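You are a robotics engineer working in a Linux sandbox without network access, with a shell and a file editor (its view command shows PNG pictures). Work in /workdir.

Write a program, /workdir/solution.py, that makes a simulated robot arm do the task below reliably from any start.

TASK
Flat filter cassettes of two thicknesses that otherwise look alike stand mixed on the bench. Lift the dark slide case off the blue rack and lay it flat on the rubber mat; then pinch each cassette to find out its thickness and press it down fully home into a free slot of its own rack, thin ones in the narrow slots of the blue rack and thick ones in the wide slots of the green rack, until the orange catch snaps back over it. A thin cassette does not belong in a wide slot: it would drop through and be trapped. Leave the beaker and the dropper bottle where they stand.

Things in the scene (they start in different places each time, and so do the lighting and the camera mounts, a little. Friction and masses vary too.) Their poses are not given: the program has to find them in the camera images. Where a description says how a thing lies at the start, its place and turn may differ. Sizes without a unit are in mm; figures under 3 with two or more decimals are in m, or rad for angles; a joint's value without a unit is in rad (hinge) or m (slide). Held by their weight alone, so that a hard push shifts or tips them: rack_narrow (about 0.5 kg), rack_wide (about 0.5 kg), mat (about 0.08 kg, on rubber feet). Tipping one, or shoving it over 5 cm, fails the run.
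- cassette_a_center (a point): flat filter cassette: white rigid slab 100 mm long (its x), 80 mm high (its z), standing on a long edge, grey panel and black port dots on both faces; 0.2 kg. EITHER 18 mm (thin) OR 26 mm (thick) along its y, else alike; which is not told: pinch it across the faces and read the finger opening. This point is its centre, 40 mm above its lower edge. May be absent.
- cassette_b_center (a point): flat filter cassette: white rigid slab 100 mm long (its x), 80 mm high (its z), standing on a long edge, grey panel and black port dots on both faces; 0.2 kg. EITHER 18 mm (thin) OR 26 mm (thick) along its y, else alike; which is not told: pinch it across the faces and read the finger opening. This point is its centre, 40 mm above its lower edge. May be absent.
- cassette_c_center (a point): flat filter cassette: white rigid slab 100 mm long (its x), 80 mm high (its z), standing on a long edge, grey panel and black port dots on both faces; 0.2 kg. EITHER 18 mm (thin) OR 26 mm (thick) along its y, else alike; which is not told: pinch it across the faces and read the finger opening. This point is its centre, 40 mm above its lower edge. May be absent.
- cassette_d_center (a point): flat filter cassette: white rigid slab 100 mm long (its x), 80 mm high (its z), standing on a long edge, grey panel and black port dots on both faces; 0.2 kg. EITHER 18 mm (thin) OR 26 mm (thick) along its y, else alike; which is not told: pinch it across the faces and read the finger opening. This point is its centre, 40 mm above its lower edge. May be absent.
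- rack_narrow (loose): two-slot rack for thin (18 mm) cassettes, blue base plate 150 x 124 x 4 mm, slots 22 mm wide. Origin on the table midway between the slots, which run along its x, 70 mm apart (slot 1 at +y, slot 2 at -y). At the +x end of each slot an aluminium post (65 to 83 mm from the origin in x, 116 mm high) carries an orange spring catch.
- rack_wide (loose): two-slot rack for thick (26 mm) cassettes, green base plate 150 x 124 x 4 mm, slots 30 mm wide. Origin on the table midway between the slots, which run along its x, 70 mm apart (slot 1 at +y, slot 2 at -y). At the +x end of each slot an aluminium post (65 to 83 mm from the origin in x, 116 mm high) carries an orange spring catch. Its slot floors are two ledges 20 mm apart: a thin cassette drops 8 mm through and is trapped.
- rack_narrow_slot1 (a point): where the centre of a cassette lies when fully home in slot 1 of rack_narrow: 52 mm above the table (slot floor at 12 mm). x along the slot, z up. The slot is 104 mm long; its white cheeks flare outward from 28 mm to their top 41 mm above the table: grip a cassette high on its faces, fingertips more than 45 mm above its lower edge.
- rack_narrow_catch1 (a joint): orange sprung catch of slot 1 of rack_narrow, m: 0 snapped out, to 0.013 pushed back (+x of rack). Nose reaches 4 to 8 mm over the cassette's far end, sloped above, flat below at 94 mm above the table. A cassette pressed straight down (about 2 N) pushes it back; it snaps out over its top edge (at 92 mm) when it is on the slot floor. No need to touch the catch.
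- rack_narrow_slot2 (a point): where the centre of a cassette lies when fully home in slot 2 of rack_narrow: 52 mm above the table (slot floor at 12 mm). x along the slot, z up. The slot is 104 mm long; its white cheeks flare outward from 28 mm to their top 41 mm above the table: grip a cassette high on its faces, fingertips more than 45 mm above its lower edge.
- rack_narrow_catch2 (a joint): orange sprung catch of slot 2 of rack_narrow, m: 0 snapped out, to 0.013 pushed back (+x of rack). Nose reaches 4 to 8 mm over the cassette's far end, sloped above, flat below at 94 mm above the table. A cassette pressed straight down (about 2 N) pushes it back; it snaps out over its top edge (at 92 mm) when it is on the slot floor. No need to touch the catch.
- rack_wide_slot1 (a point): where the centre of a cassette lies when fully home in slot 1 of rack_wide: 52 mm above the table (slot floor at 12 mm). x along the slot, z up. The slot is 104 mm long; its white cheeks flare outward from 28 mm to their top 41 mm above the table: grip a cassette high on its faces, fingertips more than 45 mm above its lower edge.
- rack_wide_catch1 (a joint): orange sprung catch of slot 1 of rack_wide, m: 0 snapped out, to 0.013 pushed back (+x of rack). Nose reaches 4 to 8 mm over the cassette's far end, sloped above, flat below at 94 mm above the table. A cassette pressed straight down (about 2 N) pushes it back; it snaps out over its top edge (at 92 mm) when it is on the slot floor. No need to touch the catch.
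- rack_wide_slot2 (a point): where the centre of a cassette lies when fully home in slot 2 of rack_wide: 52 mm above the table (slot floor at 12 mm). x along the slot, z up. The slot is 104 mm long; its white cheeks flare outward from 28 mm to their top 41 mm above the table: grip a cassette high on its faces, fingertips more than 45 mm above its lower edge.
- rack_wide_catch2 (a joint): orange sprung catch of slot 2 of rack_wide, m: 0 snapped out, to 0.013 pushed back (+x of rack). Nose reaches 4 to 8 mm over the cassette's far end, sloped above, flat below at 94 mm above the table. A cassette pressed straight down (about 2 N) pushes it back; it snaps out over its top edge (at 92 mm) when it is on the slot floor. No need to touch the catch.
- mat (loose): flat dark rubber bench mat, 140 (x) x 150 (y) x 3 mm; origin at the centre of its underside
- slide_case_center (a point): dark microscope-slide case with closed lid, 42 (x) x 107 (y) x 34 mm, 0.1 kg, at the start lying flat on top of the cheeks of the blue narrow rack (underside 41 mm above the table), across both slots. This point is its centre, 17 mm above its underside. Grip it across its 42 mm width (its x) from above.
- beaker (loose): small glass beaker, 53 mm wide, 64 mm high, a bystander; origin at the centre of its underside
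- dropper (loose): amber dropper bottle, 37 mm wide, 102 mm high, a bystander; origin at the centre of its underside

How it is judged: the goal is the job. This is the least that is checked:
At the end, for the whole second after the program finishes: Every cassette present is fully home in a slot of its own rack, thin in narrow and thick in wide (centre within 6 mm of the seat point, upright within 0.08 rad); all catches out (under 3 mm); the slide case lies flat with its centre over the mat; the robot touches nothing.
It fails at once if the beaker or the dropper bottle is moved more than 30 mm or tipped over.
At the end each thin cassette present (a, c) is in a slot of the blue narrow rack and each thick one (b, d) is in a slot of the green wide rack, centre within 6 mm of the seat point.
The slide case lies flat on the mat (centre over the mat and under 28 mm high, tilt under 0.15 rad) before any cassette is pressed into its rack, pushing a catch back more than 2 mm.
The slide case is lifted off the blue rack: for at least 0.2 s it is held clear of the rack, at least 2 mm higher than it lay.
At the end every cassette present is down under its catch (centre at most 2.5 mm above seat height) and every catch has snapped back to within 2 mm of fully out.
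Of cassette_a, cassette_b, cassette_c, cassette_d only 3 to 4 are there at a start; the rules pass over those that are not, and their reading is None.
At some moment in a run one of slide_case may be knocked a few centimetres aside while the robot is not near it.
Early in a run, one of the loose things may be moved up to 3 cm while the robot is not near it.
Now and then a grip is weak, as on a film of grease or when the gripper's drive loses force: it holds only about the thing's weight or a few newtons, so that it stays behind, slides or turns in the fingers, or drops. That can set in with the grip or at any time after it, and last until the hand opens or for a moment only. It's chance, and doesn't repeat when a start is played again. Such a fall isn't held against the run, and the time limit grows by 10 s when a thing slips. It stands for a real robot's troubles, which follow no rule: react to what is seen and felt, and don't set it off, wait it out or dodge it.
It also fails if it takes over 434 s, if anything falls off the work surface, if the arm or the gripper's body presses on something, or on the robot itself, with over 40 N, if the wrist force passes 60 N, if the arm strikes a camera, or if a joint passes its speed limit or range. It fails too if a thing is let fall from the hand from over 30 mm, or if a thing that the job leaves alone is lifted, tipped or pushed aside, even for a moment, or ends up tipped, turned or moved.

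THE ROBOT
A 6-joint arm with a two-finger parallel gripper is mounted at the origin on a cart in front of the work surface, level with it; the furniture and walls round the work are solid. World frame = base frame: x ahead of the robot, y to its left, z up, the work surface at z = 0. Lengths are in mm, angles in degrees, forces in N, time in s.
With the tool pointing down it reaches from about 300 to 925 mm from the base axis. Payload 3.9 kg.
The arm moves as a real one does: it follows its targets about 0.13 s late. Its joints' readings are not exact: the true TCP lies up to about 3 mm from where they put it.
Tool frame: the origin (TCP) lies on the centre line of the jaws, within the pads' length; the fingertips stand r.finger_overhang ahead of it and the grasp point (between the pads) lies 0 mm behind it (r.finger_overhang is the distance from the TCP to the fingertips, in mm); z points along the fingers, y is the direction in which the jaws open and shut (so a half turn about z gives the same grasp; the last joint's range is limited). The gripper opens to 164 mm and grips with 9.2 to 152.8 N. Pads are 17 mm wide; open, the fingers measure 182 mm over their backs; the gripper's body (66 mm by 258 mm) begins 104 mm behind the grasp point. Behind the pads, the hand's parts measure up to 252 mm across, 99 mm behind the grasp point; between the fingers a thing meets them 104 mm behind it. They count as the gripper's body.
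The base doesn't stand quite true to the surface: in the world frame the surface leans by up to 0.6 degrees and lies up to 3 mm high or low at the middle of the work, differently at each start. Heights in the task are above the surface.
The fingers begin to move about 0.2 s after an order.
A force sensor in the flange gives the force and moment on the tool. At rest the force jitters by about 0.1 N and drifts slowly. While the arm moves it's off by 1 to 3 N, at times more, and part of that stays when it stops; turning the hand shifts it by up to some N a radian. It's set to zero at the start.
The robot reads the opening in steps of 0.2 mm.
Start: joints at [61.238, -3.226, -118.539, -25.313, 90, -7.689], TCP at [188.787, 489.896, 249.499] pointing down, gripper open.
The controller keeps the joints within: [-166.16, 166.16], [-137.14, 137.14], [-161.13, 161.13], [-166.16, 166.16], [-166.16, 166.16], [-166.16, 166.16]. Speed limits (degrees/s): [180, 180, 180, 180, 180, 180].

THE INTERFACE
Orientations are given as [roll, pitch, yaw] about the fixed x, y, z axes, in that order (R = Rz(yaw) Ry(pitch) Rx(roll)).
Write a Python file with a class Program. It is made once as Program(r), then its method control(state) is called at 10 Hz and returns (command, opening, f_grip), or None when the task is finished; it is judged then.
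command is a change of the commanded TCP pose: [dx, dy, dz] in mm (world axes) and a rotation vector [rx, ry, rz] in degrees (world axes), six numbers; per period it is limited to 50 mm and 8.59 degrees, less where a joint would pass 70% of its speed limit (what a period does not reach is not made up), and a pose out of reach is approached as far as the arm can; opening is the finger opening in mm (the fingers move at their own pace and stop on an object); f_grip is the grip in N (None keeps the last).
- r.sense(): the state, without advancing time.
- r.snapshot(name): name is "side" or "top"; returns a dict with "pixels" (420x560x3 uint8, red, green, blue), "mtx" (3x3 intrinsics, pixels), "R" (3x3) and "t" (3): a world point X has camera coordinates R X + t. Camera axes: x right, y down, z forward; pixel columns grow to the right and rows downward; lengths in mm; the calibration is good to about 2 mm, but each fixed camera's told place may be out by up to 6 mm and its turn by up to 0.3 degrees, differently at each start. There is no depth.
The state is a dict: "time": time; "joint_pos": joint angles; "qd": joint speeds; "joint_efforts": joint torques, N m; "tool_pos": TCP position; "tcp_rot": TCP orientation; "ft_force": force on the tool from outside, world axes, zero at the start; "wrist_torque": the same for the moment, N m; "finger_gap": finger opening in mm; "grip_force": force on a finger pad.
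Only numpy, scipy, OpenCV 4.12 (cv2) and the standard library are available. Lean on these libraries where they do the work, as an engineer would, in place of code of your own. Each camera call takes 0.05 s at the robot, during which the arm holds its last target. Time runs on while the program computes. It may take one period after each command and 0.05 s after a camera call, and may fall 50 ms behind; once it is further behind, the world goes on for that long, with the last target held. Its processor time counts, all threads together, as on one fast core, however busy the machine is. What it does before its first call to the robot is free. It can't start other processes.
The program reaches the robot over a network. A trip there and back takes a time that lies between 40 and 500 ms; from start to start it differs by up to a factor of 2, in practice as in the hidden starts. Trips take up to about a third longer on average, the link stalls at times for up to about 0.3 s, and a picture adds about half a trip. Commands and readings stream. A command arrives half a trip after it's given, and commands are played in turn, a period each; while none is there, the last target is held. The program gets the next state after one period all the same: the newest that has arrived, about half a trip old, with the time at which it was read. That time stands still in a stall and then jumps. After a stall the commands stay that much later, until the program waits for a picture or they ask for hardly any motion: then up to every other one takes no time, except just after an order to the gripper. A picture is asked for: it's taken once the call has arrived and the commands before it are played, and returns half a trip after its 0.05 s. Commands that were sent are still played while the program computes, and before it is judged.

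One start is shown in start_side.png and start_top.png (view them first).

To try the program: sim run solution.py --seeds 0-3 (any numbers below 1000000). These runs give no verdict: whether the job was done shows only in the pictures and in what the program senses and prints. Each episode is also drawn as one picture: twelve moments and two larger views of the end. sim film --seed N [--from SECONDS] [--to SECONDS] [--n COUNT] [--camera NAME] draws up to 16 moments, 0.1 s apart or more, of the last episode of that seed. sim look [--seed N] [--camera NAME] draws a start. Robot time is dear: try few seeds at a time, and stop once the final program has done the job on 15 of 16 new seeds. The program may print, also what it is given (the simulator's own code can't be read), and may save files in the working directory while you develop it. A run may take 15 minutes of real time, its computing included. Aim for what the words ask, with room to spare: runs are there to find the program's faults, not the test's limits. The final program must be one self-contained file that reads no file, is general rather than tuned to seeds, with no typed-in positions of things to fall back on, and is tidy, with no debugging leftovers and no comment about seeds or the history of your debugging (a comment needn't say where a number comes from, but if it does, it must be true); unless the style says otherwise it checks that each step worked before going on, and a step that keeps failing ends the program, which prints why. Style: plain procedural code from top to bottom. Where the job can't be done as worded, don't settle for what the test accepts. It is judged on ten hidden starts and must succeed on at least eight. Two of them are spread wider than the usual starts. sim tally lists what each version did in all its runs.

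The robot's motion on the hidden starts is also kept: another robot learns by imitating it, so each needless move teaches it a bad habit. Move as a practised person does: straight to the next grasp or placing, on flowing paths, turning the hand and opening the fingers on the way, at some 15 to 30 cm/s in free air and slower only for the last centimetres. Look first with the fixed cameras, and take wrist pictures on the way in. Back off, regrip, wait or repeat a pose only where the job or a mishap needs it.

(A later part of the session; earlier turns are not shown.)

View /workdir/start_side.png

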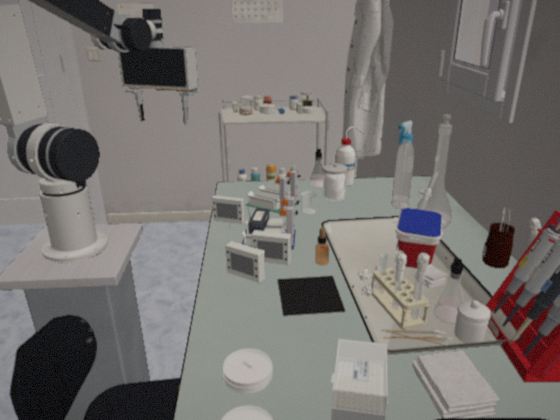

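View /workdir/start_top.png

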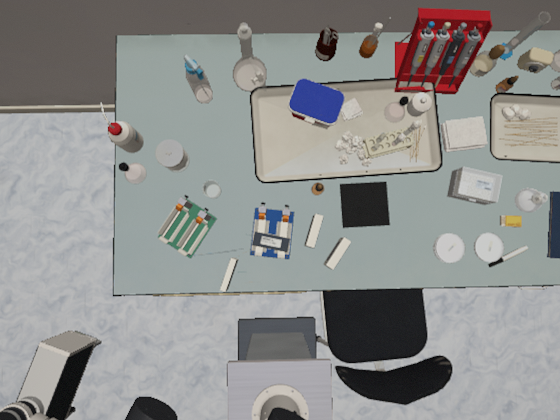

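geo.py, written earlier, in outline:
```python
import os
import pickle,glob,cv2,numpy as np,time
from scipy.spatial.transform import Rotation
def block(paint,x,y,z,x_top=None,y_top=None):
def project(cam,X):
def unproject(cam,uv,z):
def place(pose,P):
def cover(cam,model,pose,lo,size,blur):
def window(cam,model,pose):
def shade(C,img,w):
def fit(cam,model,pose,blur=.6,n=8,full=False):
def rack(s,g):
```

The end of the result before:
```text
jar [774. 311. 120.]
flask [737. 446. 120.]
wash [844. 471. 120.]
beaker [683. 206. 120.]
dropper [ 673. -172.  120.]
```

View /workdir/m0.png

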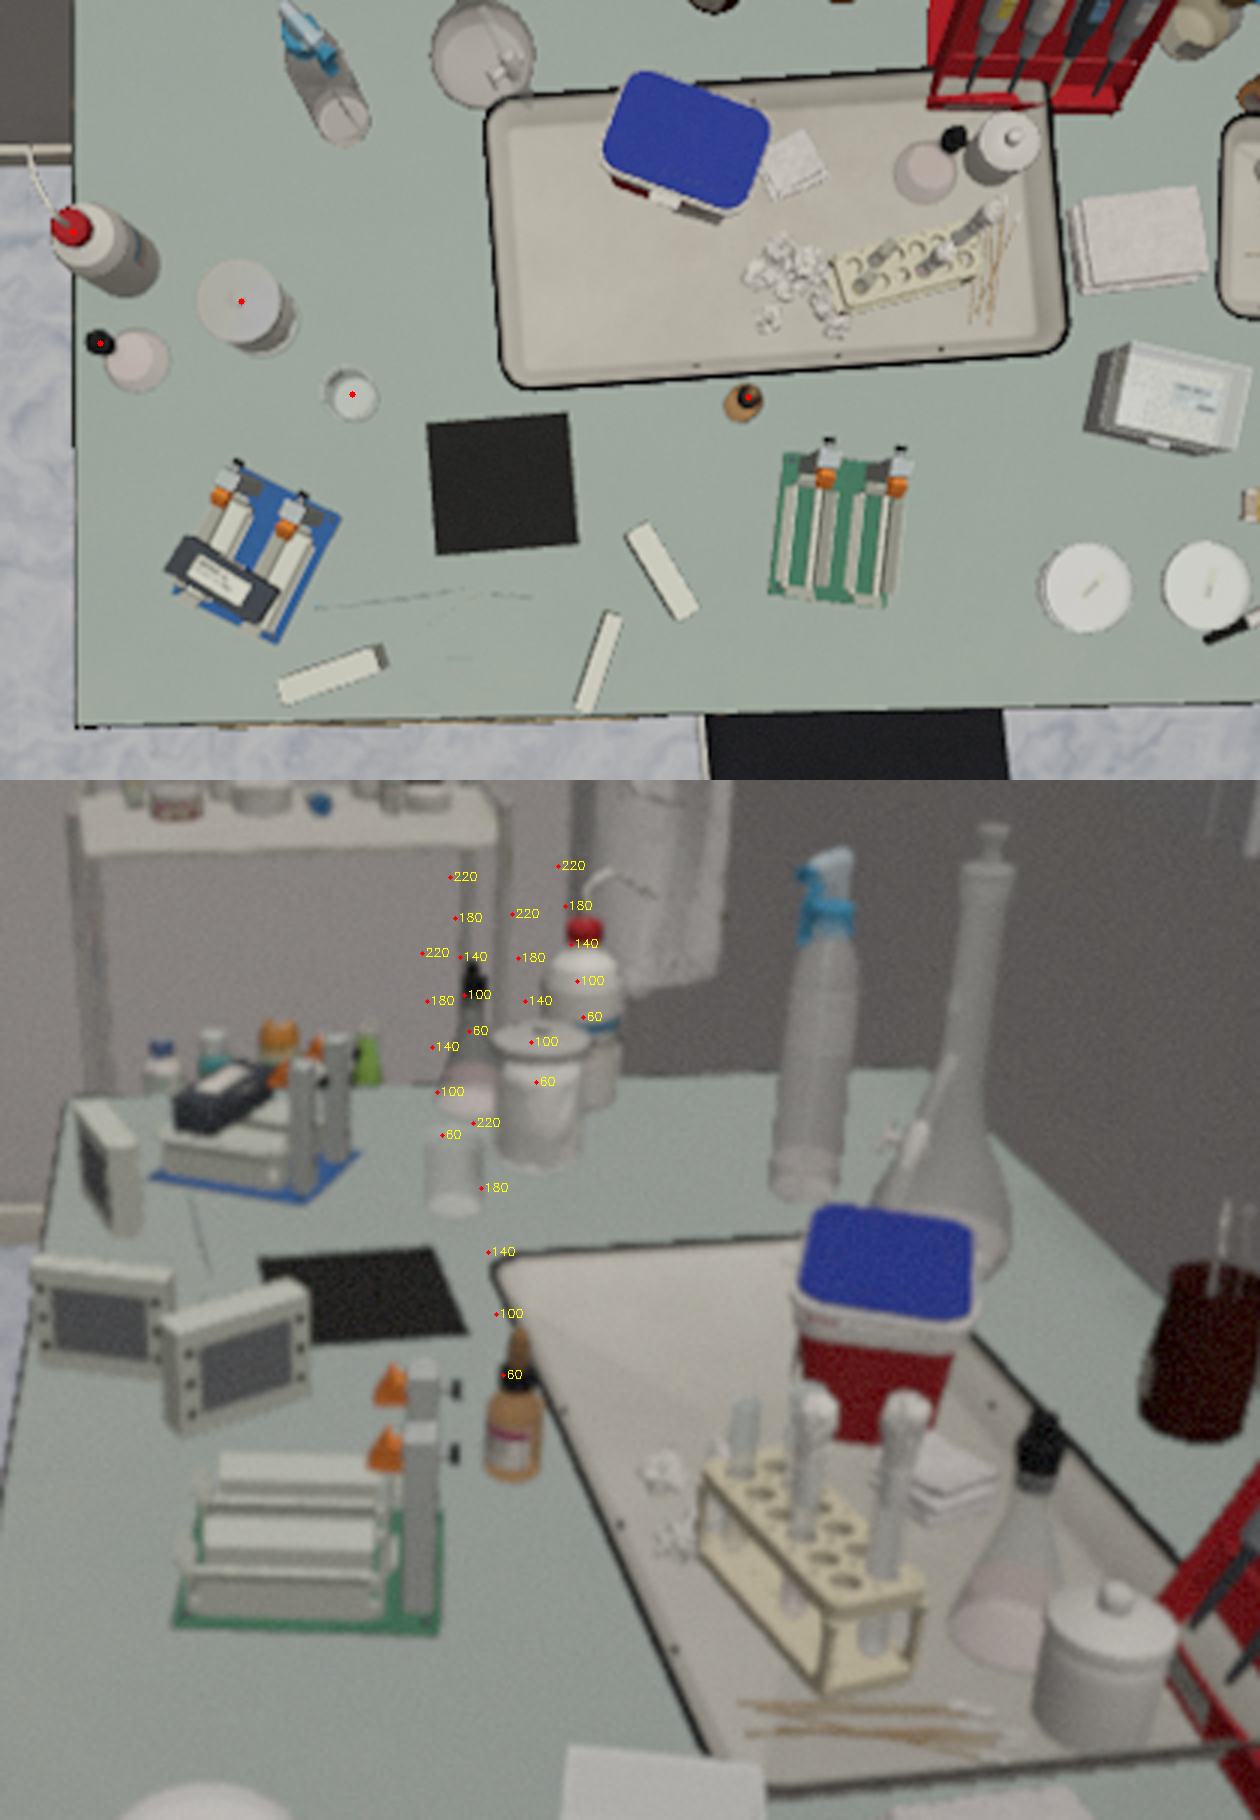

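```bash
cd /workdir; cat > c0.py <<'E'
from geo import *
ims=[]
for d in D:
    p=d['top'][0]['pixels'].astype(np.float32);b=np.median(p[170:285,130:430].reshape(-1,3),0)
    q=p/b;print(b,np.percentile(q[170:280,130:420,0],[1,99.5]).round(2),np.percentile(q[170:280,130:420,1],[99.5]).round(2),np.percentile(q[170:280,130:420,2],[99.5]).round(2))
    ims.append(np.clip((q[130:310,100:460,0]-.9)*640,0,255).astype(np.uint8))
cv2.imwrite('m0.png',cv2.resize(np.vstack([np.hstack(ims[i*4:i*4+4]) for i in range(5)]),None,fx=1.35,fy=1.35))
E
python3 c0.py
```

View /workdir/m0.png

```text
[157. 167. 157.] [0.21 1.3 ] [1.22] [1.21]
[164. 172. 168.] [0.23 1.3 ] [1.24] [1.24]
[144. 154. 153.] [0.18 1.42] [1.33] [1.35]
[163. 171. 169.] [0.23 1.39] [1.32] [1.31]
[162. 170. 167.] [0.2  1.36] [1.29] [1.3]
[145. 154. 152.] [0.18 1.41] [1.32] [1.34]
[142. 150. 149.] [0.37 1.4 ] [1.32] [1.34]
[151. 161. 161.] [0.21 1.4 ] [1.32] [1.33]
[147. 155. 152.] [0.18 1.41] [1.32] [1.35]
[145. 154. 153.] [0.21 1.42] [1.33] [1.35]
[163. 169. 165.] [0.34 1.36] [1.3] [1.31]
[153. 161. 158.] [0.2  1.31] [1.24] [1.23]
[151. 160. 158.] [0.34 1.38] [1.3] [1.32]
[145. 153. 150.] [0.17 1.42] [1.33] [1.35]
[164. 170. 166.] [0.21 1.38] [1.32] [1.32]
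[149. 157. 156.] [0.36 1.38] [1.31] [1.32]
[157. 167. 164.] [0.21 1.39] [1.31] [1.33]
[141. 150. 150.] [0.34 1.4 ] [1.31] [1.23]
[158. 166. 160.] [0.21 1.35] [1.28] [1.29]
[151. 159. 159.] [0.29 1.39] [1.31] [1.33]
```

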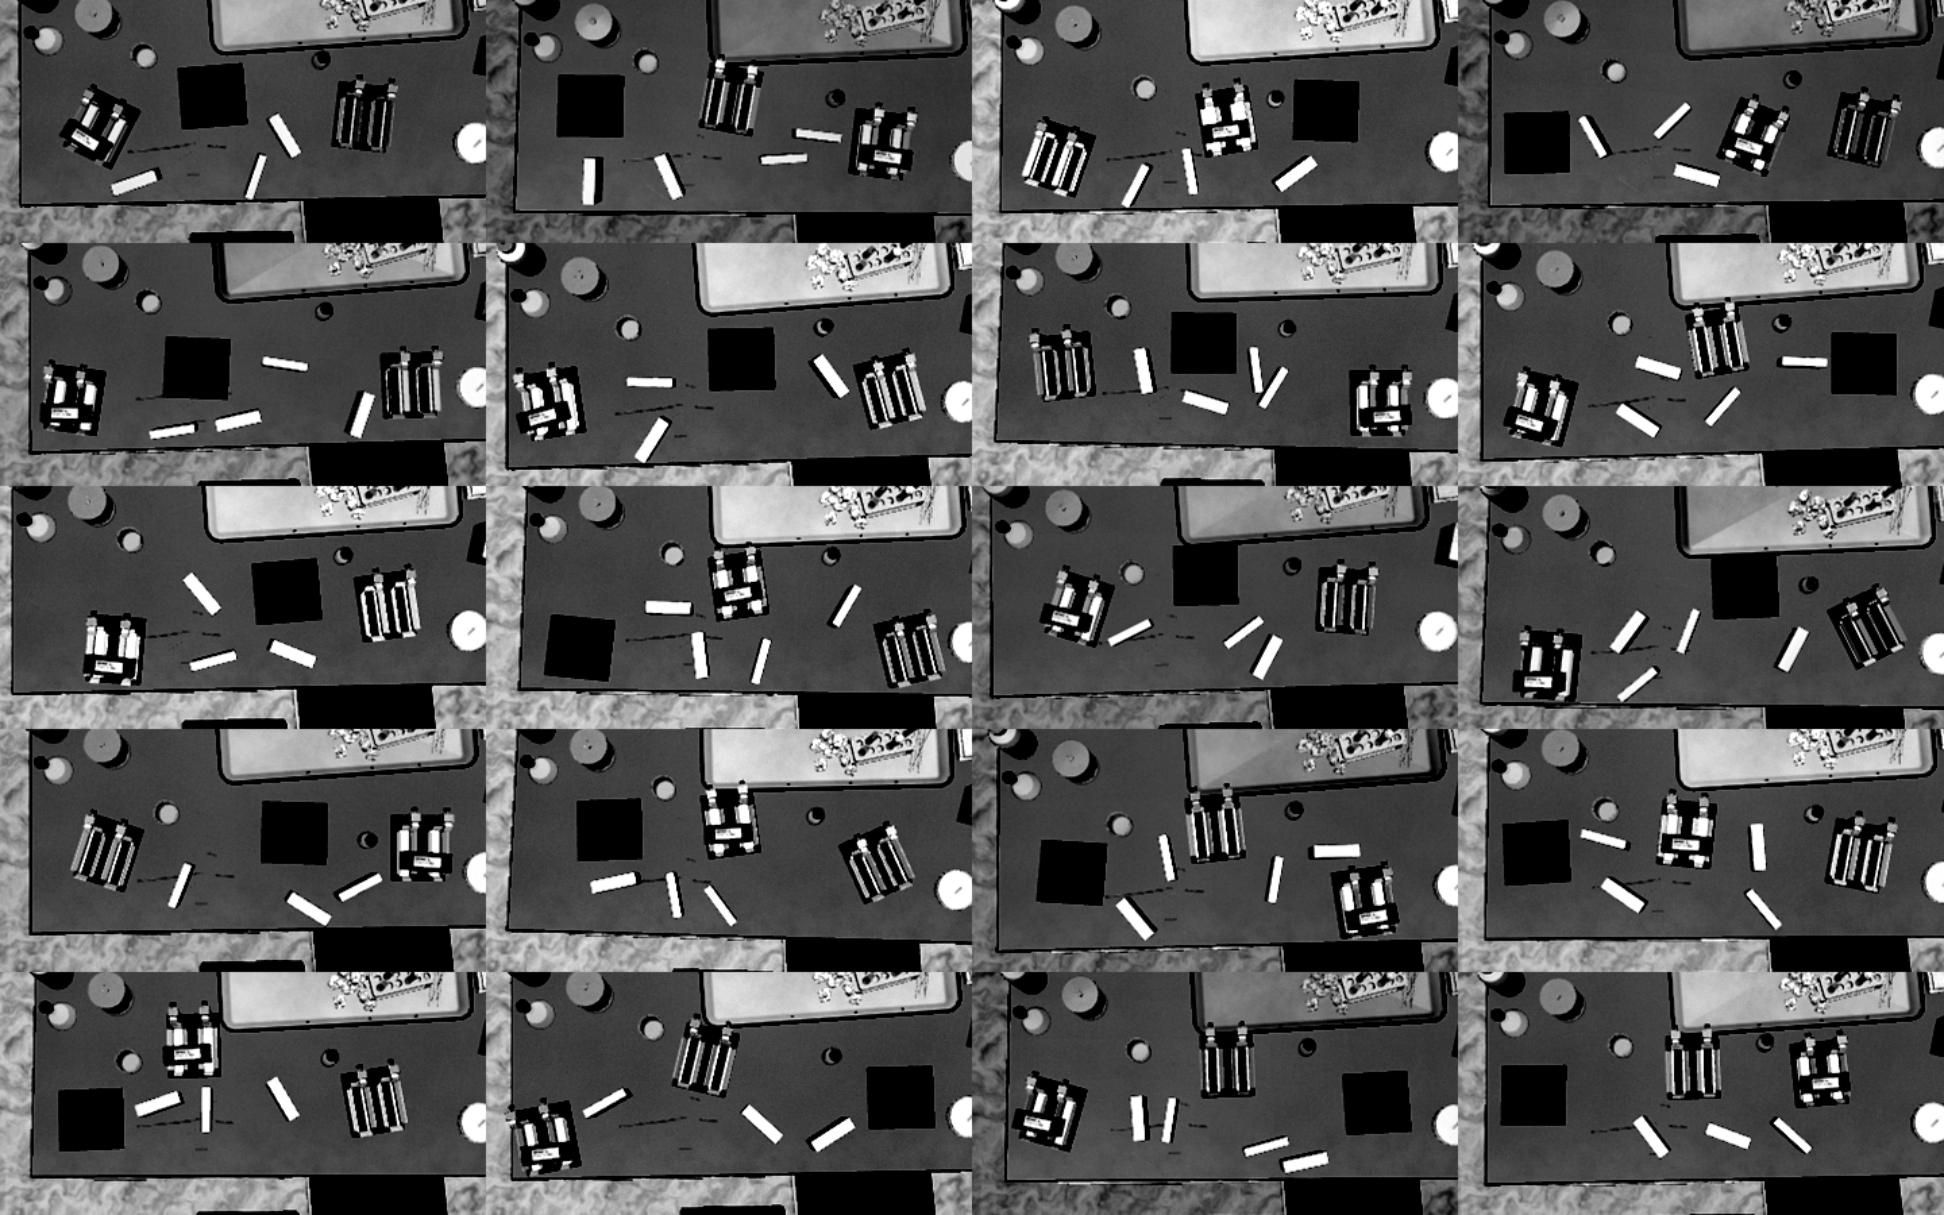

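```bash
cd /workdir; cat > solution.py <<'E'
"""Clear the slide case off the blue rack, then sort the filter cassettes into their racks.

Things are found in the top camera by colour and then located by matching a drawn box model
to the picture. The hand is located the same way, which tells the camera's error.
Pictures are taken while the fingers close or open, when the arm stands still anyway.

A thing's pose is [x, y, z, yaw] as the camera sees it; the tool's is [x, y, z, yaw, tilt],
tilt being a turn about the direction in which the jaws close. Units: mm, degrees, N, s.
"""
from types import SimpleNamespace

import cv2
import numpy as np
from scipy.spatial.transform import Rotation

cv2.setNumThreads(1)

PERIOD = 0.1
FREE_SPEED, NEAR_SPEED, CREEP_SPEED = 280.0, 60.0, 12.0
TURN_SPEED, ACCELERATION = 70.0, 650.0
WRIST_RANGE = 155.0
INNER_REACH = 350.0
CLEAR_HEIGHT = 128.0        # above the rack posts, the tallest things in the work area

THIN, THICK = 18, 26
RACK_HUE = {THIN: 108, THICK: 75}
SLOT_Y = (35.0, -35.0)
SLOT_FLOOR, CHEEK_TOP, MAT_TOP = 12.0, 41.0, 3.0
CASE_WIDTH, CASE_HEIGHT = 42.0, 34.0
CASSETTE_HOLD, CASE_HOLD = 66.0, 27.0       # TCP height above the held thing's underside
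GRIP, LIGHT_GRIP = 20.0, 10.0
TRIES = 4


class Failure(Exception):
    """A step that cannot be completed."""


# ---------------------------------------------------------------- geometry

def wrap(angle, period=360.0):
    return (angle + period / 2) % period - period / 2


def place(pose, points):
    """Points of a thing's own frame in the world."""
    c, s = np.cos(np.radians(pose[3])), np.sin(np.radians(pose[3]))
    return np.asarray(points, float) @ np.array([[c, s, 0], [-s, c, 0], [0, 0, 1]]) + pose[:3]


def local(pose, points):
    """World points in a thing's own frame."""
    return place([0, 0, 0, -pose[3]], np.asarray(points, float) - pose[:3])


def distance(a, b):
    return np.hypot(a[0] - b[0], a[1] - b[1])


def project(cam, points):
    pixels = (points @ cam["R"].T + cam["t"]) @ cam["mtx"].T
    return pixels[..., :2] / pixels[..., 2:]


def unproject(cam, pixels, height):
    pixels = np.asarray(pixels, float)
    rays = np.concatenate([pixels, np.ones_like(pixels[..., :1])], -1)
    rays = rays @ np.linalg.inv(cam["mtx"]).T @ cam["R"]
    eye = -cam["R"].T @ cam["t"]
    return eye + rays * (height - eye[2]) / rays[..., 2:]


def sample(image, cam, points):
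    """An image's values at world points."""
    u, v = np.round(project(cam, points)).astype(int).clip(0, np.array(image.shape[1::-1]) - 1).T
    return image[v, u]


# ---------------------------------------------------------------- box models
# A model is a list of (paint, quadrilateral), lowest parts first. Faces of one paint share a colour.

def block(paint, x, y, z, x_top=None, y_top=None):
    corners = []
    for xs, ys, height in ((x, y, z[0]), (x_top or x, y_top or y, z[1])):
        (x0, x1), (y0, y1) = sorted(xs), sorted(ys)
        corners += [(x0, y0, height), (x1, y0, height), (x1, y1, height), (x0, y1, height)]
    faces = [[4, 5, 6, 7], [0, 1, 5, 4], [1, 2, 6, 5], [2, 3, 7, 6], [3, 0, 4, 7]]
    return [(f"{paint}{i}", np.array(corners, float)[face]) for i, face in enumerate(faces)]


def drum(paint, radius, z):
    angles = np.radians(np.arange(0, 361, 22.5))
    low, top = (np.c_[radius * np.cos(angles), radius * np.sin(angles), [h] * 17] for h in z)
    sides = [(paint, np.array([low[i], low[i + 1], top[i + 1], top[i]])) for i in range(16)]
    return sides + [(paint + " top", top[[0, i, i + 1, i + 2]]) for i in range(1, 15, 2)]


def rack_model(thickness):
    half = thickness / 2 + 2
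    sides = [(y, d) for y in SLOT_Y for d in (-1, 1)]
    model = block("plate", (-63.5, 86.5), (-62, 62), (0, 4))
    for y, d in sides:
        model += block("wall", (-52, 52), (y + d * (10 if thickness == THICK else 0), y + d * half), (4, 12))
    for y, d in sides:
        model += block("wall", (-48, 48), (y + d * half, y + d * (half + 4)), (4, 28))
        model += block("wall", (d * 52, d * 56), (y - half, y + half), (4, 28))
    for y, d in sides:
        model += block(f"cheek{d}", (-48, 48), (y + d * half, y + d * (half + 4.4)), (28, 41),
                       y_top=(y + d * (half + 7.5), y + d * (half + 12)))
        model += block(f"end{d}", (d * 52, d * 56.4), (y - half, y + half), (28, 41), x_top=(d * 58, d * 62.5))
    for y in SLOT_Y:
        model += block("knob", (92, 95.5), (y - 5, y + 5), (100, 110))
        model += block("post", (65, 83), (y - 10.6, y + 10.6), (4, 116))
        model += block("catch", (46, 63), (y - 7.2, y + 7.2), (94, 117), x_top=(56.5, 63))
    return model


def cassette_model(thickness):
    half = thickness / 2
    model = block("body", (-50, 50), (-half, half), (0, 80))
    return model + block("panel", (-34, 34), (-half, half), (16, 66))[1::2]


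def hand_model():
    model = block("body", (-32, 32), (-126, 126), (108, 238))
    return model + [block("rim", (-32, 32), (d * 120, d * 126), (108, 238))[0] for d in (-1, 1)]


RACK = {thickness: rack_model(thickness) for thickness in (THIN, THICK)}
CASSETTE = {thickness: cassette_model(thickness) for thickness in (THIN, THICK)}
CASE = block("case", (-21, 21), (-53.5, 53.5), (0, CASE_HEIGHT))
HAND = hand_model()
WRIST_CAP = drum("cap", 29, (322, 355))
HAND_BULK = block("hand", (-38, 38), (-134, 134), (99, 243)) + block("hand", (-15, 15), (-50, 50), (-11, 99))
WRIST_BULK = drum("wrist", 40, (238, 360))
ARM_BULK = block("arm", (-230, -22), (-42, 42), (235, 355)) + block("arm", (-650, -175), (-140, 55), (215, 400))


def corners_of(model):
    return np.array([quad for _, quad in model])


def silhouette(cam, model, pose):
    mask = np.zeros(cam["pixels"].shape[:2], np.uint8)
    for quad in project(cam, place(pose, corners_of(model))):
        cv2.fillConvexPoly(mask, np.round(quad).astype(np.int32), 1)
    return mask > 0


def hidden_share(cam, hidden, model, pose):
    outline = silhouette(cam, model, pose)
    return hidden[outline].mean() if outline.any() else 1.0


def paint_shares(cam, model, pose, origin, size):
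    """For each pixel of a window, the share of the background and of every paint."""
    fine = 4
    quads = project(cam, place(pose, corners_of(model)))
    a, b = quads[:, 2] - quads[:, 0], quads[:, 3] - quads[:, 1]
    quads = np.round(((quads - origin + 0.5) * fine - 0.5) * 16).astype(np.int32)
    canvas = np.zeros((size[1] * fine, size[0] * fine), np.uint8)
    labels = {None: 0}
    for i in np.flatnonzero(a[:, 0] * b[:, 1] < a[:, 1] * b[:, 0]):
        cv2.fillConvexPoly(canvas, quads[i], labels.setdefault(model[i][0], len(labels)), shift=4)
    pixel = np.arange(size[1] * fine)[:, None] // fine * size[0] + np.arange(size[0] * fine) // fine
    counts = np.bincount((pixel * len(labels) + canvas).ravel(), minlength=size[0] * size[1] * len(labels))
    shares = counts.reshape(size[1], size[0], -1).astype(np.float32) / fine ** 2
    return cv2.GaussianBlur(shares, (5, 5), 0.56).reshape(size[1], size[0], -1)


def fit(cam, model, pose, hidden, rounds=6, turn=True):
    """Shift and turn a model until its drawing matches the picture; the colours are fitted too.

    Returns the pose and how well the drawing agrees there, from 0 to 1.
    """
    pose = np.array(pose, float)
    corners = place(pose, corners_of(model)).reshape(-1, 3)
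    pixels = project(cam, corners)
    origin = np.maximum(pixels.min(0).astype(int) - 6, 0)
    end = np.minimum(pixels.max(0).astype(int) + 8, cam["pixels"].shape[1::-1])
    if np.any(end - origin < 10):
        return pose, 0.0
    window = np.s_[origin[1]:end[1], origin[0]:end[0]]
    image = cam["pixels"][window].astype(np.float32)
    grid = np.dstack(np.mgrid[window][::-1])
    points = unproject(cam, grid, corners[:, 2].mean())
    swing = np.cross([0, 0, np.radians(turn * 1.0)], points - pose[:3])
    flow = np.stack([project(cam, points + move) - grid for move in ([1, 0, 0], [0, 1, 0], swing)], -1)
    trust = np.ones(image.shape[:2], np.float32)
    for i in range(rounds):
        shares = paint_shares(cam, model, pose, origin, end - origin)
        used = (cv2.dilate(np.uint8(shares[..., 0] < 0.7), np.ones((5, 5))) > 0) & ~hidden[window]
        if used.sum() < 50:
            return pose, 0.0
        weighted = shares[used] * trust[used, None]
        colours = np.linalg.solve(weighted.T @ shares[used] + 0.05 * np.eye(shares.shape[2]),
                                  weighted.T @ image[used] + 0.05 * image.mean())
        drawing = shares @ colours.astype(np.float32)
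        error = image - drawing
        trust = 1 / (1 + (error ** 2).mean(2) / (30 if i < rounds / 2 else 12) ** 2)
        slope = np.stack([np.gradient(drawing, axis=axis)[used] for axis in (1, 0)], -1)
        weight = np.sqrt(trust[used])[:, None]
        jacobian = (slope @ flow[used] * weight[..., None]).reshape(-1, 3)
        step = np.linalg.solve(jacobian.T @ jacobian + np.eye(3), jacobian.T @ (error[used] * weight).ravel())
        pose[[0, 1, 3]] -= 0.9 * step
    return pose, trust[used].mean()


# ---------------------------------------------------------------- finding things

def rectangle(cam, contour, height):
    """Centre, direction of the long side, length, width and fullness of an outline at a height."""
    outline = unproject(cam, contour[:, 0], height)[:, :2].astype(np.float32)
    centre, (length, width), angle = cv2.minAreaRect(outline)
    if width > length:
        length, width, angle = width, length, angle + 90
    return np.array(centre), angle, length, width, cv2.contourArea(outline) / max(length * width, 1)


def outlines(mask, holes=False):
    contours, tree = cv2.findContours(np.uint8(mask), cv2.RETR_CCOMP, cv2.CHAIN_APPROX_SIMPLE)
    return [c for i, c in enumerate(contours) if (tree[0, i, 3] >= 0) == holes and cv2.contourArea(c) > 50]


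def in_reach(point):
    return 300 < np.hypot(*point[:2]) < 850 and point[0] > 300


def find_rack(cam, hsv, thickness):
    """A rough pose from two orange catches with the rack's colour between their slots."""
    _, _, stats, centres = cv2.connectedComponentsWithStats(cv2.inRange(hsv, (4, 110, 90), (20, 255, 255)))
    areas = stats[:, cv2.CC_STAT_AREA]
    catches = [p for p in unproject(cam, centres[(areas > 10) & (areas < 90)], 105) if in_reach(p)]
    coloured = (np.abs(hsv[..., 0].astype(int) - RACK_HUE[thickness]) < 14) & (hsv[..., 1] > 60)
    plate = [(x, y, 4) for x in range(-60, 86, 4) for y in range(-60, 61, 4)]
    best, best_share = None, 0.1
    for a in catches:
        for b in catches:
            if abs(distance(a, b) - 70) < 6:
                yaw = np.degrees(np.arctan2(b[0] - a[0], a[1] - b[1]))
                pose = np.r_[place(np.r_[(a + b) / 2, yaw], (-54, 0, -105)), yaw]
                share = sample(coloured, cam, place(pose, plate)).mean()
                if share > best_share:
                    best, best_share = pose, share
    return best


def find_mat(cam, dark):
    for contour in outlines(cv2.morphologyEx(np.uint8(dark), cv2.MORPH_OPEN, np.ones((5, 5)))):
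        centre, angle, length, width, fullness = rectangle(cam, contour, MAT_TOP)
        if in_reach(centre) and 135 < length < 175 and 125 < width < 160 and fullness > 0.75:
            return np.r_[centre, 0, wrap(angle, 90)]
    return None


def find_case(cam, dark, hidden, rack):
    """The case shows as a pale label within a dark lid."""
    for contour in outlines(dark, holes=True):
        centre, angle, length, width, fullness = rectangle(cam, contour, CHEEK_TOP + CASE_HEIGHT)
        if in_reach(centre) and 50 < length < 75 and 22 < width < 40 and fullness > 0.7:
            x, y, _ = local(rack, np.r_[centre, 0])
            base = CHEEK_TOP if abs(x) < 66 and abs(y) < 62 else MAT_TOP
            centre = rectangle(cam, contour, base + CASE_HEIGHT)[0]
            pose = np.r_[centre, base, angle + 90]
            if hidden_share(cam, hidden, CASE, pose) < 0.1:
                return pose
    return None


def find_standing(cam, white, hidden):
    """Cassettes on edge show as white bars."""
    found = []
    for contour in outlines(white):
        centre, angle, length, width, fullness = rectangle(cam, contour, 80)
        if in_reach(centre) and 90 < length < 122 and 12 < width < 48 and fullness > 0.6:
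            fits = [(*fit(cam, CASSETTE[t], np.r_[centre, 0, angle], hidden, 4), t) for t in (THIN, THICK)]
            pose, agreement, thickness = max(fits, key=lambda result: result[1])
            if agreement > 0.6 and hidden_share(cam, hidden, CASSETTE[thickness], pose) < 0.1:
                found.append(SimpleNamespace(pose=pose, thickness=thickness))
    return found


def arm_frame(tool):
    """The TCP with the heading of the forearm, which runs 70 mm beside the base axis."""
    heading = np.arctan2(tool[1], tool[0]) - np.arcsin(70 / np.hypot(tool[0], tool[1]))
    return np.r_[tool[:3], np.degrees(heading)]


def hidden_by_robot(cam, tool):
    return (silhouette(cam, HAND_BULK, tool) | silhouette(cam, WRIST_BULK, tool)
            | silhouette(cam, ARM_BULK, arm_frame(tool)))


def camera_error(scene, point):
    """Where the camera sees a point minus where the arm has it: smooth through the hand's sightings."""
    if not scene.sightings:
        return np.zeros(2)
    places, errors, noise = (np.array(column) for column in zip(*scene.sightings))
    places = np.vstack([places, point[:2]])
    squares = ((places[:, None] - places) ** 2).sum(2)
    kernel = 6.0 ** 2 + 2.5 ** 2 * np.exp(-squares / (2 * 400.0 ** 2))
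    return kernel[-1, :-1] @ np.linalg.solve(kernel[:-1, :-1] + np.diag(noise ** 2), errors)


def sight_hand(scene, cam, tool, speed):
    """Record how far from its reported place the camera sees the hand; returns the pose seen."""
    guess = np.r_[tool[:2] + camera_error(scene, tool), tool[2:4]]
    arm = silhouette(cam, ARM_BULK, arm_frame(guess))
    cap, agreement = fit(cam, WRIST_CAP, guess, arm, 8, turn=False)
    if agreement < 0.4 or distance(cap, tool) > 20:
        return guess
    arm = silhouette(cam, ARM_BULK, arm_frame(cap)) | silhouette(cam, WRIST_BULK, cap)
    body, agreement = fit(cam, HAND, cap, arm, 4, turn=False)
    scene.debug = (tool, cap[:2] - tool[:2], body[:2] - tool[:2], agreement, speed)
    seen = (body + cap) / 2 if distance(body, cap) < 4 else cap
    scene.sightings.append((tool[:2], seen[:2] - tool[:2], 0.7 + 0.1 * speed))
    return seen


def look(arm, scene):
    """Take a picture and update all that the robot does not hide."""
    cam = scene.cam = arm.robot.snapshot("top")
    arm.state = arm.robot.sense()
    tool = np.r_[arm.state["tool_pos"], arm.state["tcp_rot"][2]]
    if scene.racks:
        tool = sight_hand(scene, cam, tool, np.linalg.norm(tool[:3] - arm.target[:3]) / 0.13)
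    hidden = hidden_by_robot(cam, tool)
    red, _, blue = cv2.split(cam["pixels"].astype(np.float32))
    if not scene.racks:
        ahead = np.array([(x, y, 0) for x in range(400, 700, 10) for y in range(-400, 400, 10)])
        scene.bench_red = np.median(sample(red, cam, ahead))
    hsv = cv2.cvtColor(cam["pixels"], cv2.COLOR_RGB2HSV)
    dark = (hsv[..., 2] < 0.72 * scene.bench_red) & ~hidden
    white = (red > 1.17 * scene.bench_red) & (blue < 1.05 * red) & ~hidden

    for thickness, model in RACK.items():
        known, rough = scene.racks.get(thickness), find_rack(cam, hsv, thickness)
        if known is None and rough is None:
            raise Failure(f"cannot find the rack for {thickness} mm cassettes")
        moved = known is None or (rough is not None and distance(rough, known) > 5)
        pose = rough if moved else known
        covered = hidden.copy()
        for y in scene.filled[thickness]:
            covered |= silhouette(cam, CASSETTE[thickness], slot_pose(pose, y))
        if thickness == THIN:
            case = find_case(cam, dark, hidden, pose)
            scene.case = scene.case if case is None else case
            if scene.case is not None:
                covered |= silhouette(cam, CASE, scene.case)
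        if moved or hidden_share(cam, hidden, model, pose) < 0.4:
            pose, agreement = fit(cam, model, pose, covered)
            if known is None or agreement > 0.65:
                scene.racks[thickness] = pose
        white &= ~silhouette(cam, model, pose)

    mat = find_mat(cam, dark)
    scene.mat = scene.mat if mat is None else mat
    seen = find_standing(cam, white, hidden)
    scene.cassettes = seen + [
        old for old in scene.cassettes
        if hidden_share(cam, hidden, CASSETTE[old.thickness], old.pose) > 0
        and all(distance(old.pose, new.pose) > 35 for new in seen)]


def slot_pose(rack, y):
    return np.r_[place(rack, (0, y, SLOT_FLOOR)), rack[3]]


def case_on_mat(scene):
    return scene.case[2] == MAT_TOP and np.abs(local(scene.mat, scene.case[:3])[:2]).max() < 50


# ---------------------------------------------------------------- motion

def orientation(tool):
    return Rotation.from_euler("xyz", [180, tool[4], tool[3]], degrees=True)


def tick(arm, target=None):
    """Command one period's motion and take in the next state."""
    target = arm.target if target is None else np.array(target, float)
    turn = (orientation(target) * orientation(arm.target).inv()).as_rotvec(degrees=True)
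    command = np.r_[target[:3] - arm.target[:3], turn]
    arm.target = target
    arm.state = yield command, arm.opening, arm.grip


def wait(arm, seconds, until=lambda: False):
    for _ in range(round(seconds / PERIOD)):
        if until():
            break
        yield from tick(arm)


def line(start, end, speed):
    """A path: rows of a tool pose and the speed allowed there."""
    return np.c_[np.linspace(start, end, 30), np.full(30, speed)]


def at_height(tool, z):
    return np.r_[tool[:2], z, tool[3:]]


def arch(start, end, height):
    """Straight up to a height, over in a curve, and straight down."""
    a, b = at_height(start, max(start[2], height)), at_height(end, max(end[2], height))
    rise = min(45.0, 0.3 * distance(a, b))
    u = np.linspace(0, 1, 80)[:, None]
    curve = a + (b - a) * u * u * (3 - 2 * u)
    curve[:, 2:3] += 3 * rise * u * (1 - u) * ((1 - u) * (start[2] < height) + u * (end[2] < height))
    radii = np.hypot(curve[:, 0], curve[:, 1])
    bow = max(0.0, min(INNER_REACH + 40, radii[0], radii[-1]) - radii.min())
    curve[:, :2] *= 1 + bow * np.sin(np.pi * u) ** 2 / radii[:, None]
    return np.vstack([line(start, a, FREE_SPEED), np.c_[curve, np.full(80, FREE_SPEED)], line(b, end, FREE_SPEED)])


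def schedule(path, end_speed=0.0):
    """The tool pose for each period along a path, within the limits of speed and acceleration."""
    poses = path[:, :5] * [1, 1, 1, FREE_SPEED / TURN_SPEED, FREE_SPEED / TURN_SPEED]
    keep = np.r_[True, np.linalg.norm(np.diff(poses, axis=0), axis=1) > 1e-6]
    path, moves = path[keep], np.diff(poses[keep], axis=0)
    if len(moves) < 2:
        return path[-1:, :5]
    moves[:, 3:] *= 0.6
    lengths = np.linalg.norm(moves, axis=1)
    bends = np.linalg.norm(np.diff(moves / lengths[:, None], axis=0), axis=1) / lengths[1:]
    turns = np.linalg.norm(np.diff(path[:, 3:5], axis=0), axis=1) / lengths
    speeds = path[:, 5].copy()
    speeds[1:] = np.minimum(speeds[1:], TURN_SPEED / (turns + 1e-9))
    speeds[1:-1] = np.minimum(speeds[1:-1], np.sqrt(2 * ACCELERATION / (bends + 1e-9)).clip(min=NEAR_SPEED))
    speeds[0], speeds[-1] = 0.0, end_speed
    for i, length in enumerate(lengths):
        speeds[i + 1] = min(speeds[i + 1], np.sqrt(speeds[i] ** 2 + 2 * ACCELERATION * length))
    for i, length in reversed(list(enumerate(lengths))):
        speeds[i] = min(speeds[i], np.sqrt(speeds[i + 1] ** 2 + 2 * ACCELERATION * length))
    times = np.r_[0, np.cumsum(2 * lengths / (speeds[1:] + speeds[:-1]))]
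    moments = np.linspace(0, times[-1], int(np.ceil(times[-1] / PERIOD)) + 1)[1:]
    return np.array([np.interp(moments, times, column) for column in path[:, :5].T]).T


def follow(arm, path, stop=lambda: False, end_speed=0.0):
    """Move along a path; returns whether it was followed to its end."""
    for target in schedule(path, end_speed):
        yield from tick(arm, target)
        if stop():
            return False
    return True


def tool_pose(arm, scene, pose, hold):
    """The tool pose that holds a thing across its y, by the least turn the wrist allows."""
    position = np.r_[pose[:2] - camera_error(scene, pose), pose[2] + hold]
    heading = arm_frame(position)[3]
    yaws = [yaw for yaw in wrap(pose[3], 180) + np.array([-180, 0, 180]) if abs(yaw - heading) < WRIST_RANGE]
    return np.r_[position, min(yaws, key=lambda yaw: abs(yaw - arm.target[3])), 0]


def across_case(pose):
    return pose + [0, 0, 0, 90]


def stand_back(arm, scene):
    """Rise, draw the hand back off the bench and look."""
    heading = np.clip(np.arctan2(arm.target[1], arm.target[0]), -0.8, 0.8)
    spot = np.r_[INNER_REACH * np.cos(heading), INNER_REACH * np.sin(heading), 200, 0]
    yield from follow(arm, arch(arm.target, tool_pose(arm, scene, spot, 0), CLEAR_HEIGHT + 11))
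    yield from wait(arm, 0.2)
    look(arm, scene)


# ---------------------------------------------------------------- handling

def gap(arm):
    return arm.state["finger_gap"]


def reach(arm, grasp, opening):
    """Bring the open fingers down around a thing; returns whether they got there unhindered."""
    above = at_height(grasp, grasp[2] + 28)
    path = np.vstack([arch(arm.target, above, CLEAR_HEIGHT + 11), line(above, grasp, 1.5 * NEAR_SPEED)])
    rest = arm.state["ft_force"][2]
    for target in schedule(path):
        if target[2] >= CLEAR_HEIGHT or distance(target, grasp) < 1:
            arm.opening = opening
        yield from tick(arm, target)
        if arm.state["ft_force"][2] - rest > 12:
            return False
    return True


def pinch(arm, scene):
    """Close the fingers and return the opening at which they stop."""
    arm.opening, arm.grip = 0.0, GRIP
    yield from wait(arm, 0.2)
    look(arm, scene)
    for _ in range(20):
        before = arm.state
        yield from tick(arm)
        resting = arm.state["time"] > before["time"] and abs(gap(arm) - before["finger_gap"]) < 0.3
        if resting and (arm.state["grip_force"] > 0.5 * GRIP or gap(arm) < 2):
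            break
    return gap(arm)


def release(arm, scene, width):
    arm.opening = width + 18
    yield from wait(arm, 0.2)
    look(arm, scene)
    yield from wait(arm, 2.0, lambda: gap(arm) > width + 6)


def carry_down(arm, goal, hold, width, slow_from, force, spare):
    """Carry the held thing over to a goal and lower it until it pushes back with a force.

    Returns how far above the goal that happened and the force then felt; None if the thing
    was lost on the way. The hand goes no more than `spare` below the goal.
    """
    slow, creep = at_height(goal, goal[2] + slow_from), at_height(goal, goal[2] + 2)
    path = arch(arm.target, slow, CLEAR_HEIGHT + hold)
    path[-30:, 5] = 2.5 * NEAR_SPEED
    path = np.vstack([path, line(slow, creep, NEAR_SPEED * 0.75), line(creep, at_height(goal, goal[2] - spare), CREEP_SPEED)])
    targets = schedule(path)
    rest = None
    for target in np.vstack([targets, np.tile(targets[-1], (7, 1))]):
        if distance(target, goal) < 1 and target[2] < goal[2] + 14:
            arm.grip = LIGHT_GRIP
        yield from tick(arm, target)
        position, felt = arm.state["tool_pos"], arm.state["ft_force"]
        if gap(arm) < width - 4:
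            return None
        if rest is None or distance(position, goal) > 3 or position[2] > CLEAR_HEIGHT + hold:
            rest = felt
        if felt[2] - rest[2] > force:
            break
    return position[2] - goal[2], felt - rest


def approach_case(arm, scene):
    """Go as near to the case as leaves it in view, and look again."""
    grasp = tool_pose(arm, scene, across_case(scene.case), CASE_HOLD)
    path = arch(arm.target, at_height(grasp, CLEAR_HEIGHT + 30), 0)
    case = cv2.dilate(np.uint8(silhouette(scene.cam, CASE, scene.case)), np.ones((15, 15))) > 0
    for i in range(100, 40, -3):
        if not hidden_by_robot(scene.cam, path[i])[case].any():
            arm.opening = CASE_WIDTH + 30
            yield from follow(arm, path[:i + 1])
            yield from wait(arm, 0.1)
            break
    look(arm, scene)


def move_case(arm, scene):
    """Lay the slide case on the middle of the mat; returns whether that worked."""
    grasp = tool_pose(arm, scene, across_case(scene.case), CASE_HOLD)
    if not (yield from reach(arm, grasp, CASE_WIDTH + 30)):
        print("the fingers met something on the way to the slide case")
        return False
    width = yield from pinch(arm, scene)
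    result = None
    if abs(width - CASE_WIDTH) < 3:
        yaw = scene.mat[3] + 180 * round((arm.target[3] - 90 - scene.mat[3]) / 180)
        spot = np.r_[scene.mat[:2], MAT_TOP, yaw]
        goal = tool_pose(arm, scene, across_case(spot), CASE_HOLD)
        result = yield from carry_down(arm, goal, CASE_HOLD, width, 18, 4.0, 9)
    if result is None:
        print("the slide case is not in the fingers")
        arm.opening = CASE_WIDTH + 30
        yield from wait(arm, 0.4)
        return False
    print("case", width, result)
    scene.case = spot
    yield from release(arm, scene, width)
    return True


def move_cassette(arm, scene, cassette):
    """Pinch a cassette and press it into a free slot of its rack; returns whether that worked."""
    grasp = tool_pose(arm, scene, cassette.pose, CASSETTE_HOLD)
    if not (yield from reach(arm, grasp, cassette.thickness + 20)):
        print("the fingers met something on the way to a cassette")
        return False
    width = yield from pinch(arm, scene)
    scene.cassettes = [other for other in scene.cassettes if distance(other.pose, cassette.pose) > 15]
    thickness = THIN if width < (THIN + THICK) / 2 else THICK
    result = None
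    if abs(width - thickness) < 3:
        free = [y for y in SLOT_Y if y not in scene.filled[thickness]]
        if not free:
            raise Failure(f"no free slot for a {thickness} mm cassette")
        rack = scene.racks[thickness]
        y = min(free, key=lambda y: distance(slot_pose(rack, y), arm.target))
        goal = tool_pose(arm, scene, slot_pose(rack, y), CASSETTE_HOLD)
        result = yield from carry_down(arm, goal, CASSETTE_HOLD, width, 34, 9.0, 9)
    if result is None:
        print("the cassette is not in the fingers")
        arm.opening = THICK + 18
        yield from wait(arm, 0.4)
        return False
    print("cassette", cassette.thickness, width, result)
    scene.filled[thickness].append(y)
    yield from release(arm, scene, width)
    return True


# ---------------------------------------------------------------- the job

def job(robot):
    state = yield
    arm = SimpleNamespace(robot=robot, state=state, opening=state["finger_gap"], grip=GRIP,
                          target=np.r_[state["tool_pos"], state["tcp_rot"][2], 0])
    scene = SimpleNamespace(cam=None, bench_red=None, sightings=[], racks={}, mat=None, case=None,
                            cassettes=[], filled={THIN: [], THICK: []})
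    look(arm, scene)
    if scene.mat is None or scene.case is None:
        raise Failure("cannot find the mat and the slide case")
    yield from approach_case(arm, scene)
    mishaps = 0
    while mishaps < TRIES:
        if not case_on_mat(scene):
            worked = yield from move_case(arm, scene)
        elif scene.cassettes:
            nearest = min(scene.cassettes, key=lambda cassette: distance(cassette.pose, arm.target))
            worked = yield from move_cassette(arm, scene, nearest)
        else:
            yield from stand_back(arm, scene)
            return
        if not worked:
            mishaps += 1
            yield from stand_back(arm, scene)
    raise Failure("too many mishaps")


class Program:
    def __init__(self, r):
        self.steps = job(r)
        next(self.steps)

    def control(self, state):
        try:
            return self.steps.send(state)
        except StopIteration:
            return None
        except Failure as failure:
            print("stopped:", failure)
            return None
E
cat > off.py <<'E'
import os
os.environ['OMP_NUM_THREADS']='1';os.environ['OPENBLAS_NUM_THREADS']='1'
import pickle,glob,time,numpy as np,cv2
from solution import *
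np.set_printoptions(precision=1,suppress=True,linewidth=220)
def new(): return SimpleNamespace(cam=None, bench_red=None, sightings=[], racks={}, mat=None, case=None,cassettes=[], filled={THIN: [], THICK: []})
def fake(cam,st): return SimpleNamespace(robot=SimpleNamespace(snapshot=lambda n:cam,sense=lambda:st),target=st['tool_pos'])
if __name__=='__main__':
  for f in sorted(glob.glob('data/cap*')):
    d=pickle.load(open(f,'rb'));s=new();t=time.time();look(fake(d['top'][0],d['st']),s)
    print(round(time.time()-t,2),*s.racks.values(),s.mat,s.case,local(s.racks[18],s.case[:3]) if s.case is not None else 0,[c.thickness for c in s.cassettes])
  d=pickle.load(open(sorted(glob.glob('data/cap*'))[0],'rb'));s=new();look(fake(d['top'][0],d['st']),s)
  for st,t,_ in pickle.load(open('data/t1.pkl','rb'))[1]:
    t0=time.time();look(fake(t,st),s);print(time.time()-t0,s.debug,*s.racks.values(),[c.pose for c in s.cassettes])
E
python3 off.py
```

```text
0.1 [522.6 331.    0.  -27.5] [ 534.9 -273.2    0.    -7.7] [601.   70.4   0.    3.5] [508.2 346.4  41.  148.1] [-19.9   7.   41. ] [26, 18, 26]
0.09 [ 512.3 -328.1    0.    -7.5] [615.4  15.2   0.  -10.1] [611.4 340.1   0.    0.1] [ 495.8 -329.5   41.   172. ] [-16.2  -3.5  41. ] [26, 26, 18, 18]
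0.08 [553.4 -26.4   0.    8.1] [475.5 371.9   0.  -19.7] [ 585.8 -259.7    0.    -1.8] [539.2 -20.7  41.  187. ] [-13.2   7.6  41. ] [18, 26, 18]
0.07 [ 505.  -111.8    0.   -23. ] [ 517.6 -364.3    0.   -14. ] [509.6 390.3   0.    0.1] [ 495.6 -100.7   41.   160.9] [-13.    6.5  41. ] [26, 18, 18]
0.07 [476.1 406.4   0.   -9.5] [ 487.  -379.9    0.     0. ] [553.9 116.4   0.   -4.1] [458.5 408.4  41.  178.3] [-17.7  -1.   41. ] [18, 26, 26, 18]
0.07 [493.5 401.4   0.    7.7] [ 498.7 -367.5    0.    12.4] [593.3 -30.    0.   -0.4] [478.2 408.4  41.  194.1] [-14.3   8.9  41. ] [26, 18, 26]
0.1 [ 459.8 -387.3    0.     1.4] [527.5 344.5   0.    7.9] [602.8  23.8   0.    1.4] [ 444.5 -390.2   41.   185.5] [-15.3  -2.6  41. ] [26, 18, 26, 18]
0.11 [466.1 362.9   0.  -15.2] [608.6 -47.5   0.    8.5] [ 561.  -389.2    0.    -3. ] [447.3 374.4  41.  162.1] [-21.1   6.2  41. ] [26, 18, 18, 26]
0.09 [444.2 272.2   0.   -5.2] [ 534.2 -351.2    0.     6.9] [ 583.4 -122.3    0.     4. ] [422.8 273.2  41.  172.8] [-21.4  -1.   41. ] [18, 26, 26]
0.11 [605.5  -2.6   0.    8.9] [ 458.4 -399.4    0.    13.5] [467.  370.2   0.   -5.1] [592.    1.2  41.  191.9] [-12.7   5.9  41. ] [18, 26, 26, 18]
0.09 [551.2 307.    0.  -18.8] [ 551.4 -319.     0.    -6. ] [637.9   5.1   0.   -0.4] [539.9 321.   41.  164.3] [-15.3   9.7  41. ] [26, 18, 18]
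0.11 [429.7 347.9   0.   -4.5] [ 523.5 -377.4    0.    26.5] [630.2 -93.8   0.    2.9] [408.8 357.2  41.  177. ] [-21.6   7.6  41. ] [18, 26, 26, 18]
0.1 [ 541.4 -387.7    0.    -1.7] [544.2 332.8   0.  -18.6] [ 593.9 -103.7    0.    -1.4] [ 521.4 -387.7   41.   174.6] [-19.9  -0.6  41. ] [26, 18, 18]
0.09 [614.   -5.2   0.    9.3] [ 528.5 -352.3    0.    24.9] [605.4 282.    0.    2.6] [597.6   1.7  41.  181.5] [-15.1   9.4  41. ] [18, 18, 26]
0.1 [ 440.7 -325.5    0.     6.4] [617.8   9.2   0.    5.3] [534.5 341.6   0.   -4.7] [ 421.3 -327.8   41.   188.9] [-19.5  -0.2  41. ] [26, 18, 26, 18]
0.11 [589.2  47.2   0.   -6.4] [ 537.2 -342.2    0.   -11.8] [559.9 394.1   0.    3.4] [572.4  45.3  41.  175.2] [-16.5  -3.8  41. ] [18, 26, 18, 26]
0.09 [652.9 122.    0.    1.8] [ 518.8 -301.7    0.     9.7] [490.5 363.4   0.    1. ] [637.  131.6  41.  183.9] [-15.5  10.1  41. ] [26, 18, 26]
0.1 [437.4 424.8   0.   10.3] [611.2  64.4   0.  -14.5] [ 527.  -384.1    0.     0.1] [419.2 411.5  41.  185.2] [-20.3  -9.8  41. ] [26, 26, 18]
0.1 [509.8 405.    0.  -15.6] [621.   -9.4   0.    1.7] [ 541.1 -357.5    0.     2.7] [498.8 417.3  41.  168.4] [-13.9   8.9  41. ] [26, 18, 18, 26]
0.1 [ 598.1 -273.7    0.     4. ] [619.5  23.7   0.    0.9] [571.1 401.3   0.   -1. ] [ 582.6 -273.1   41.   183.4] [-15.4   1.7  41. ] [26, 18, 26]
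0.10378718376159668 (array([520. , 330.5, 190.5,   0. ]), array([-3. ,  4.6]), array([-2.6,  4.1]), np.float32(0.7366641), np.float64(0.0)) [522.6 331.    0.  -27.5] [ 534.9 -273.2    0.    -7.7] [array([412.8, 240.7,   0. , 108. ]), array([419.5, -24.3,   0. , 159.9]), array([508.7, -88.8,   0. ,  29.7])]
0.12248110771179199 (array([520.2,  60.4, 170.5, -45. ]), array([-3.4,  5.4]), array([-3.5,  6.2]), np.float32(0.8009907), np.float64(0.0)) [522.6 331.1   0.  -27.5] [ 534.9 -273.2    0.    -7.7] [array([412.8, 240.7,   0. , 108. ]), array([508.7, -88.8,   0. ,  29.7]), array([419.5, -24.3,   0. , 159.9])]
0.12813162803649902 (array([ 520.2, -299.4,  190.5,   74.7]), array([-2.5,  7.8]), array([-2.4,  6.4]), np.float32(0.8404537), np.float64(0.0)) [522.6 331.1   0.  -27.5] [ 534.8 -273.2    0.    -7.8] [array([412.8, 240.6,   0. , 108. ]), array([419.5, -24.3,   0. , 159.8]), array([508.7, -88.8,   0. ,  29.7])]
0.0927584171295166 (array([ 520.2, -299.4,  190.5,   74.7]), array([-2.5,  7.8]), array([-2.4,  6.4]), np.float32(0.8404537), np.float64(0.0)) [522.6 331.1   0.  -27.5] [ 534.9 -273.2    0.    -7.7] [array([412.8, 240.7,   0. , 108. ]), array([508.4, -88.8,   0. ,  29.3]), array([419.5, -24.3,   0. , 159.8])]
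```

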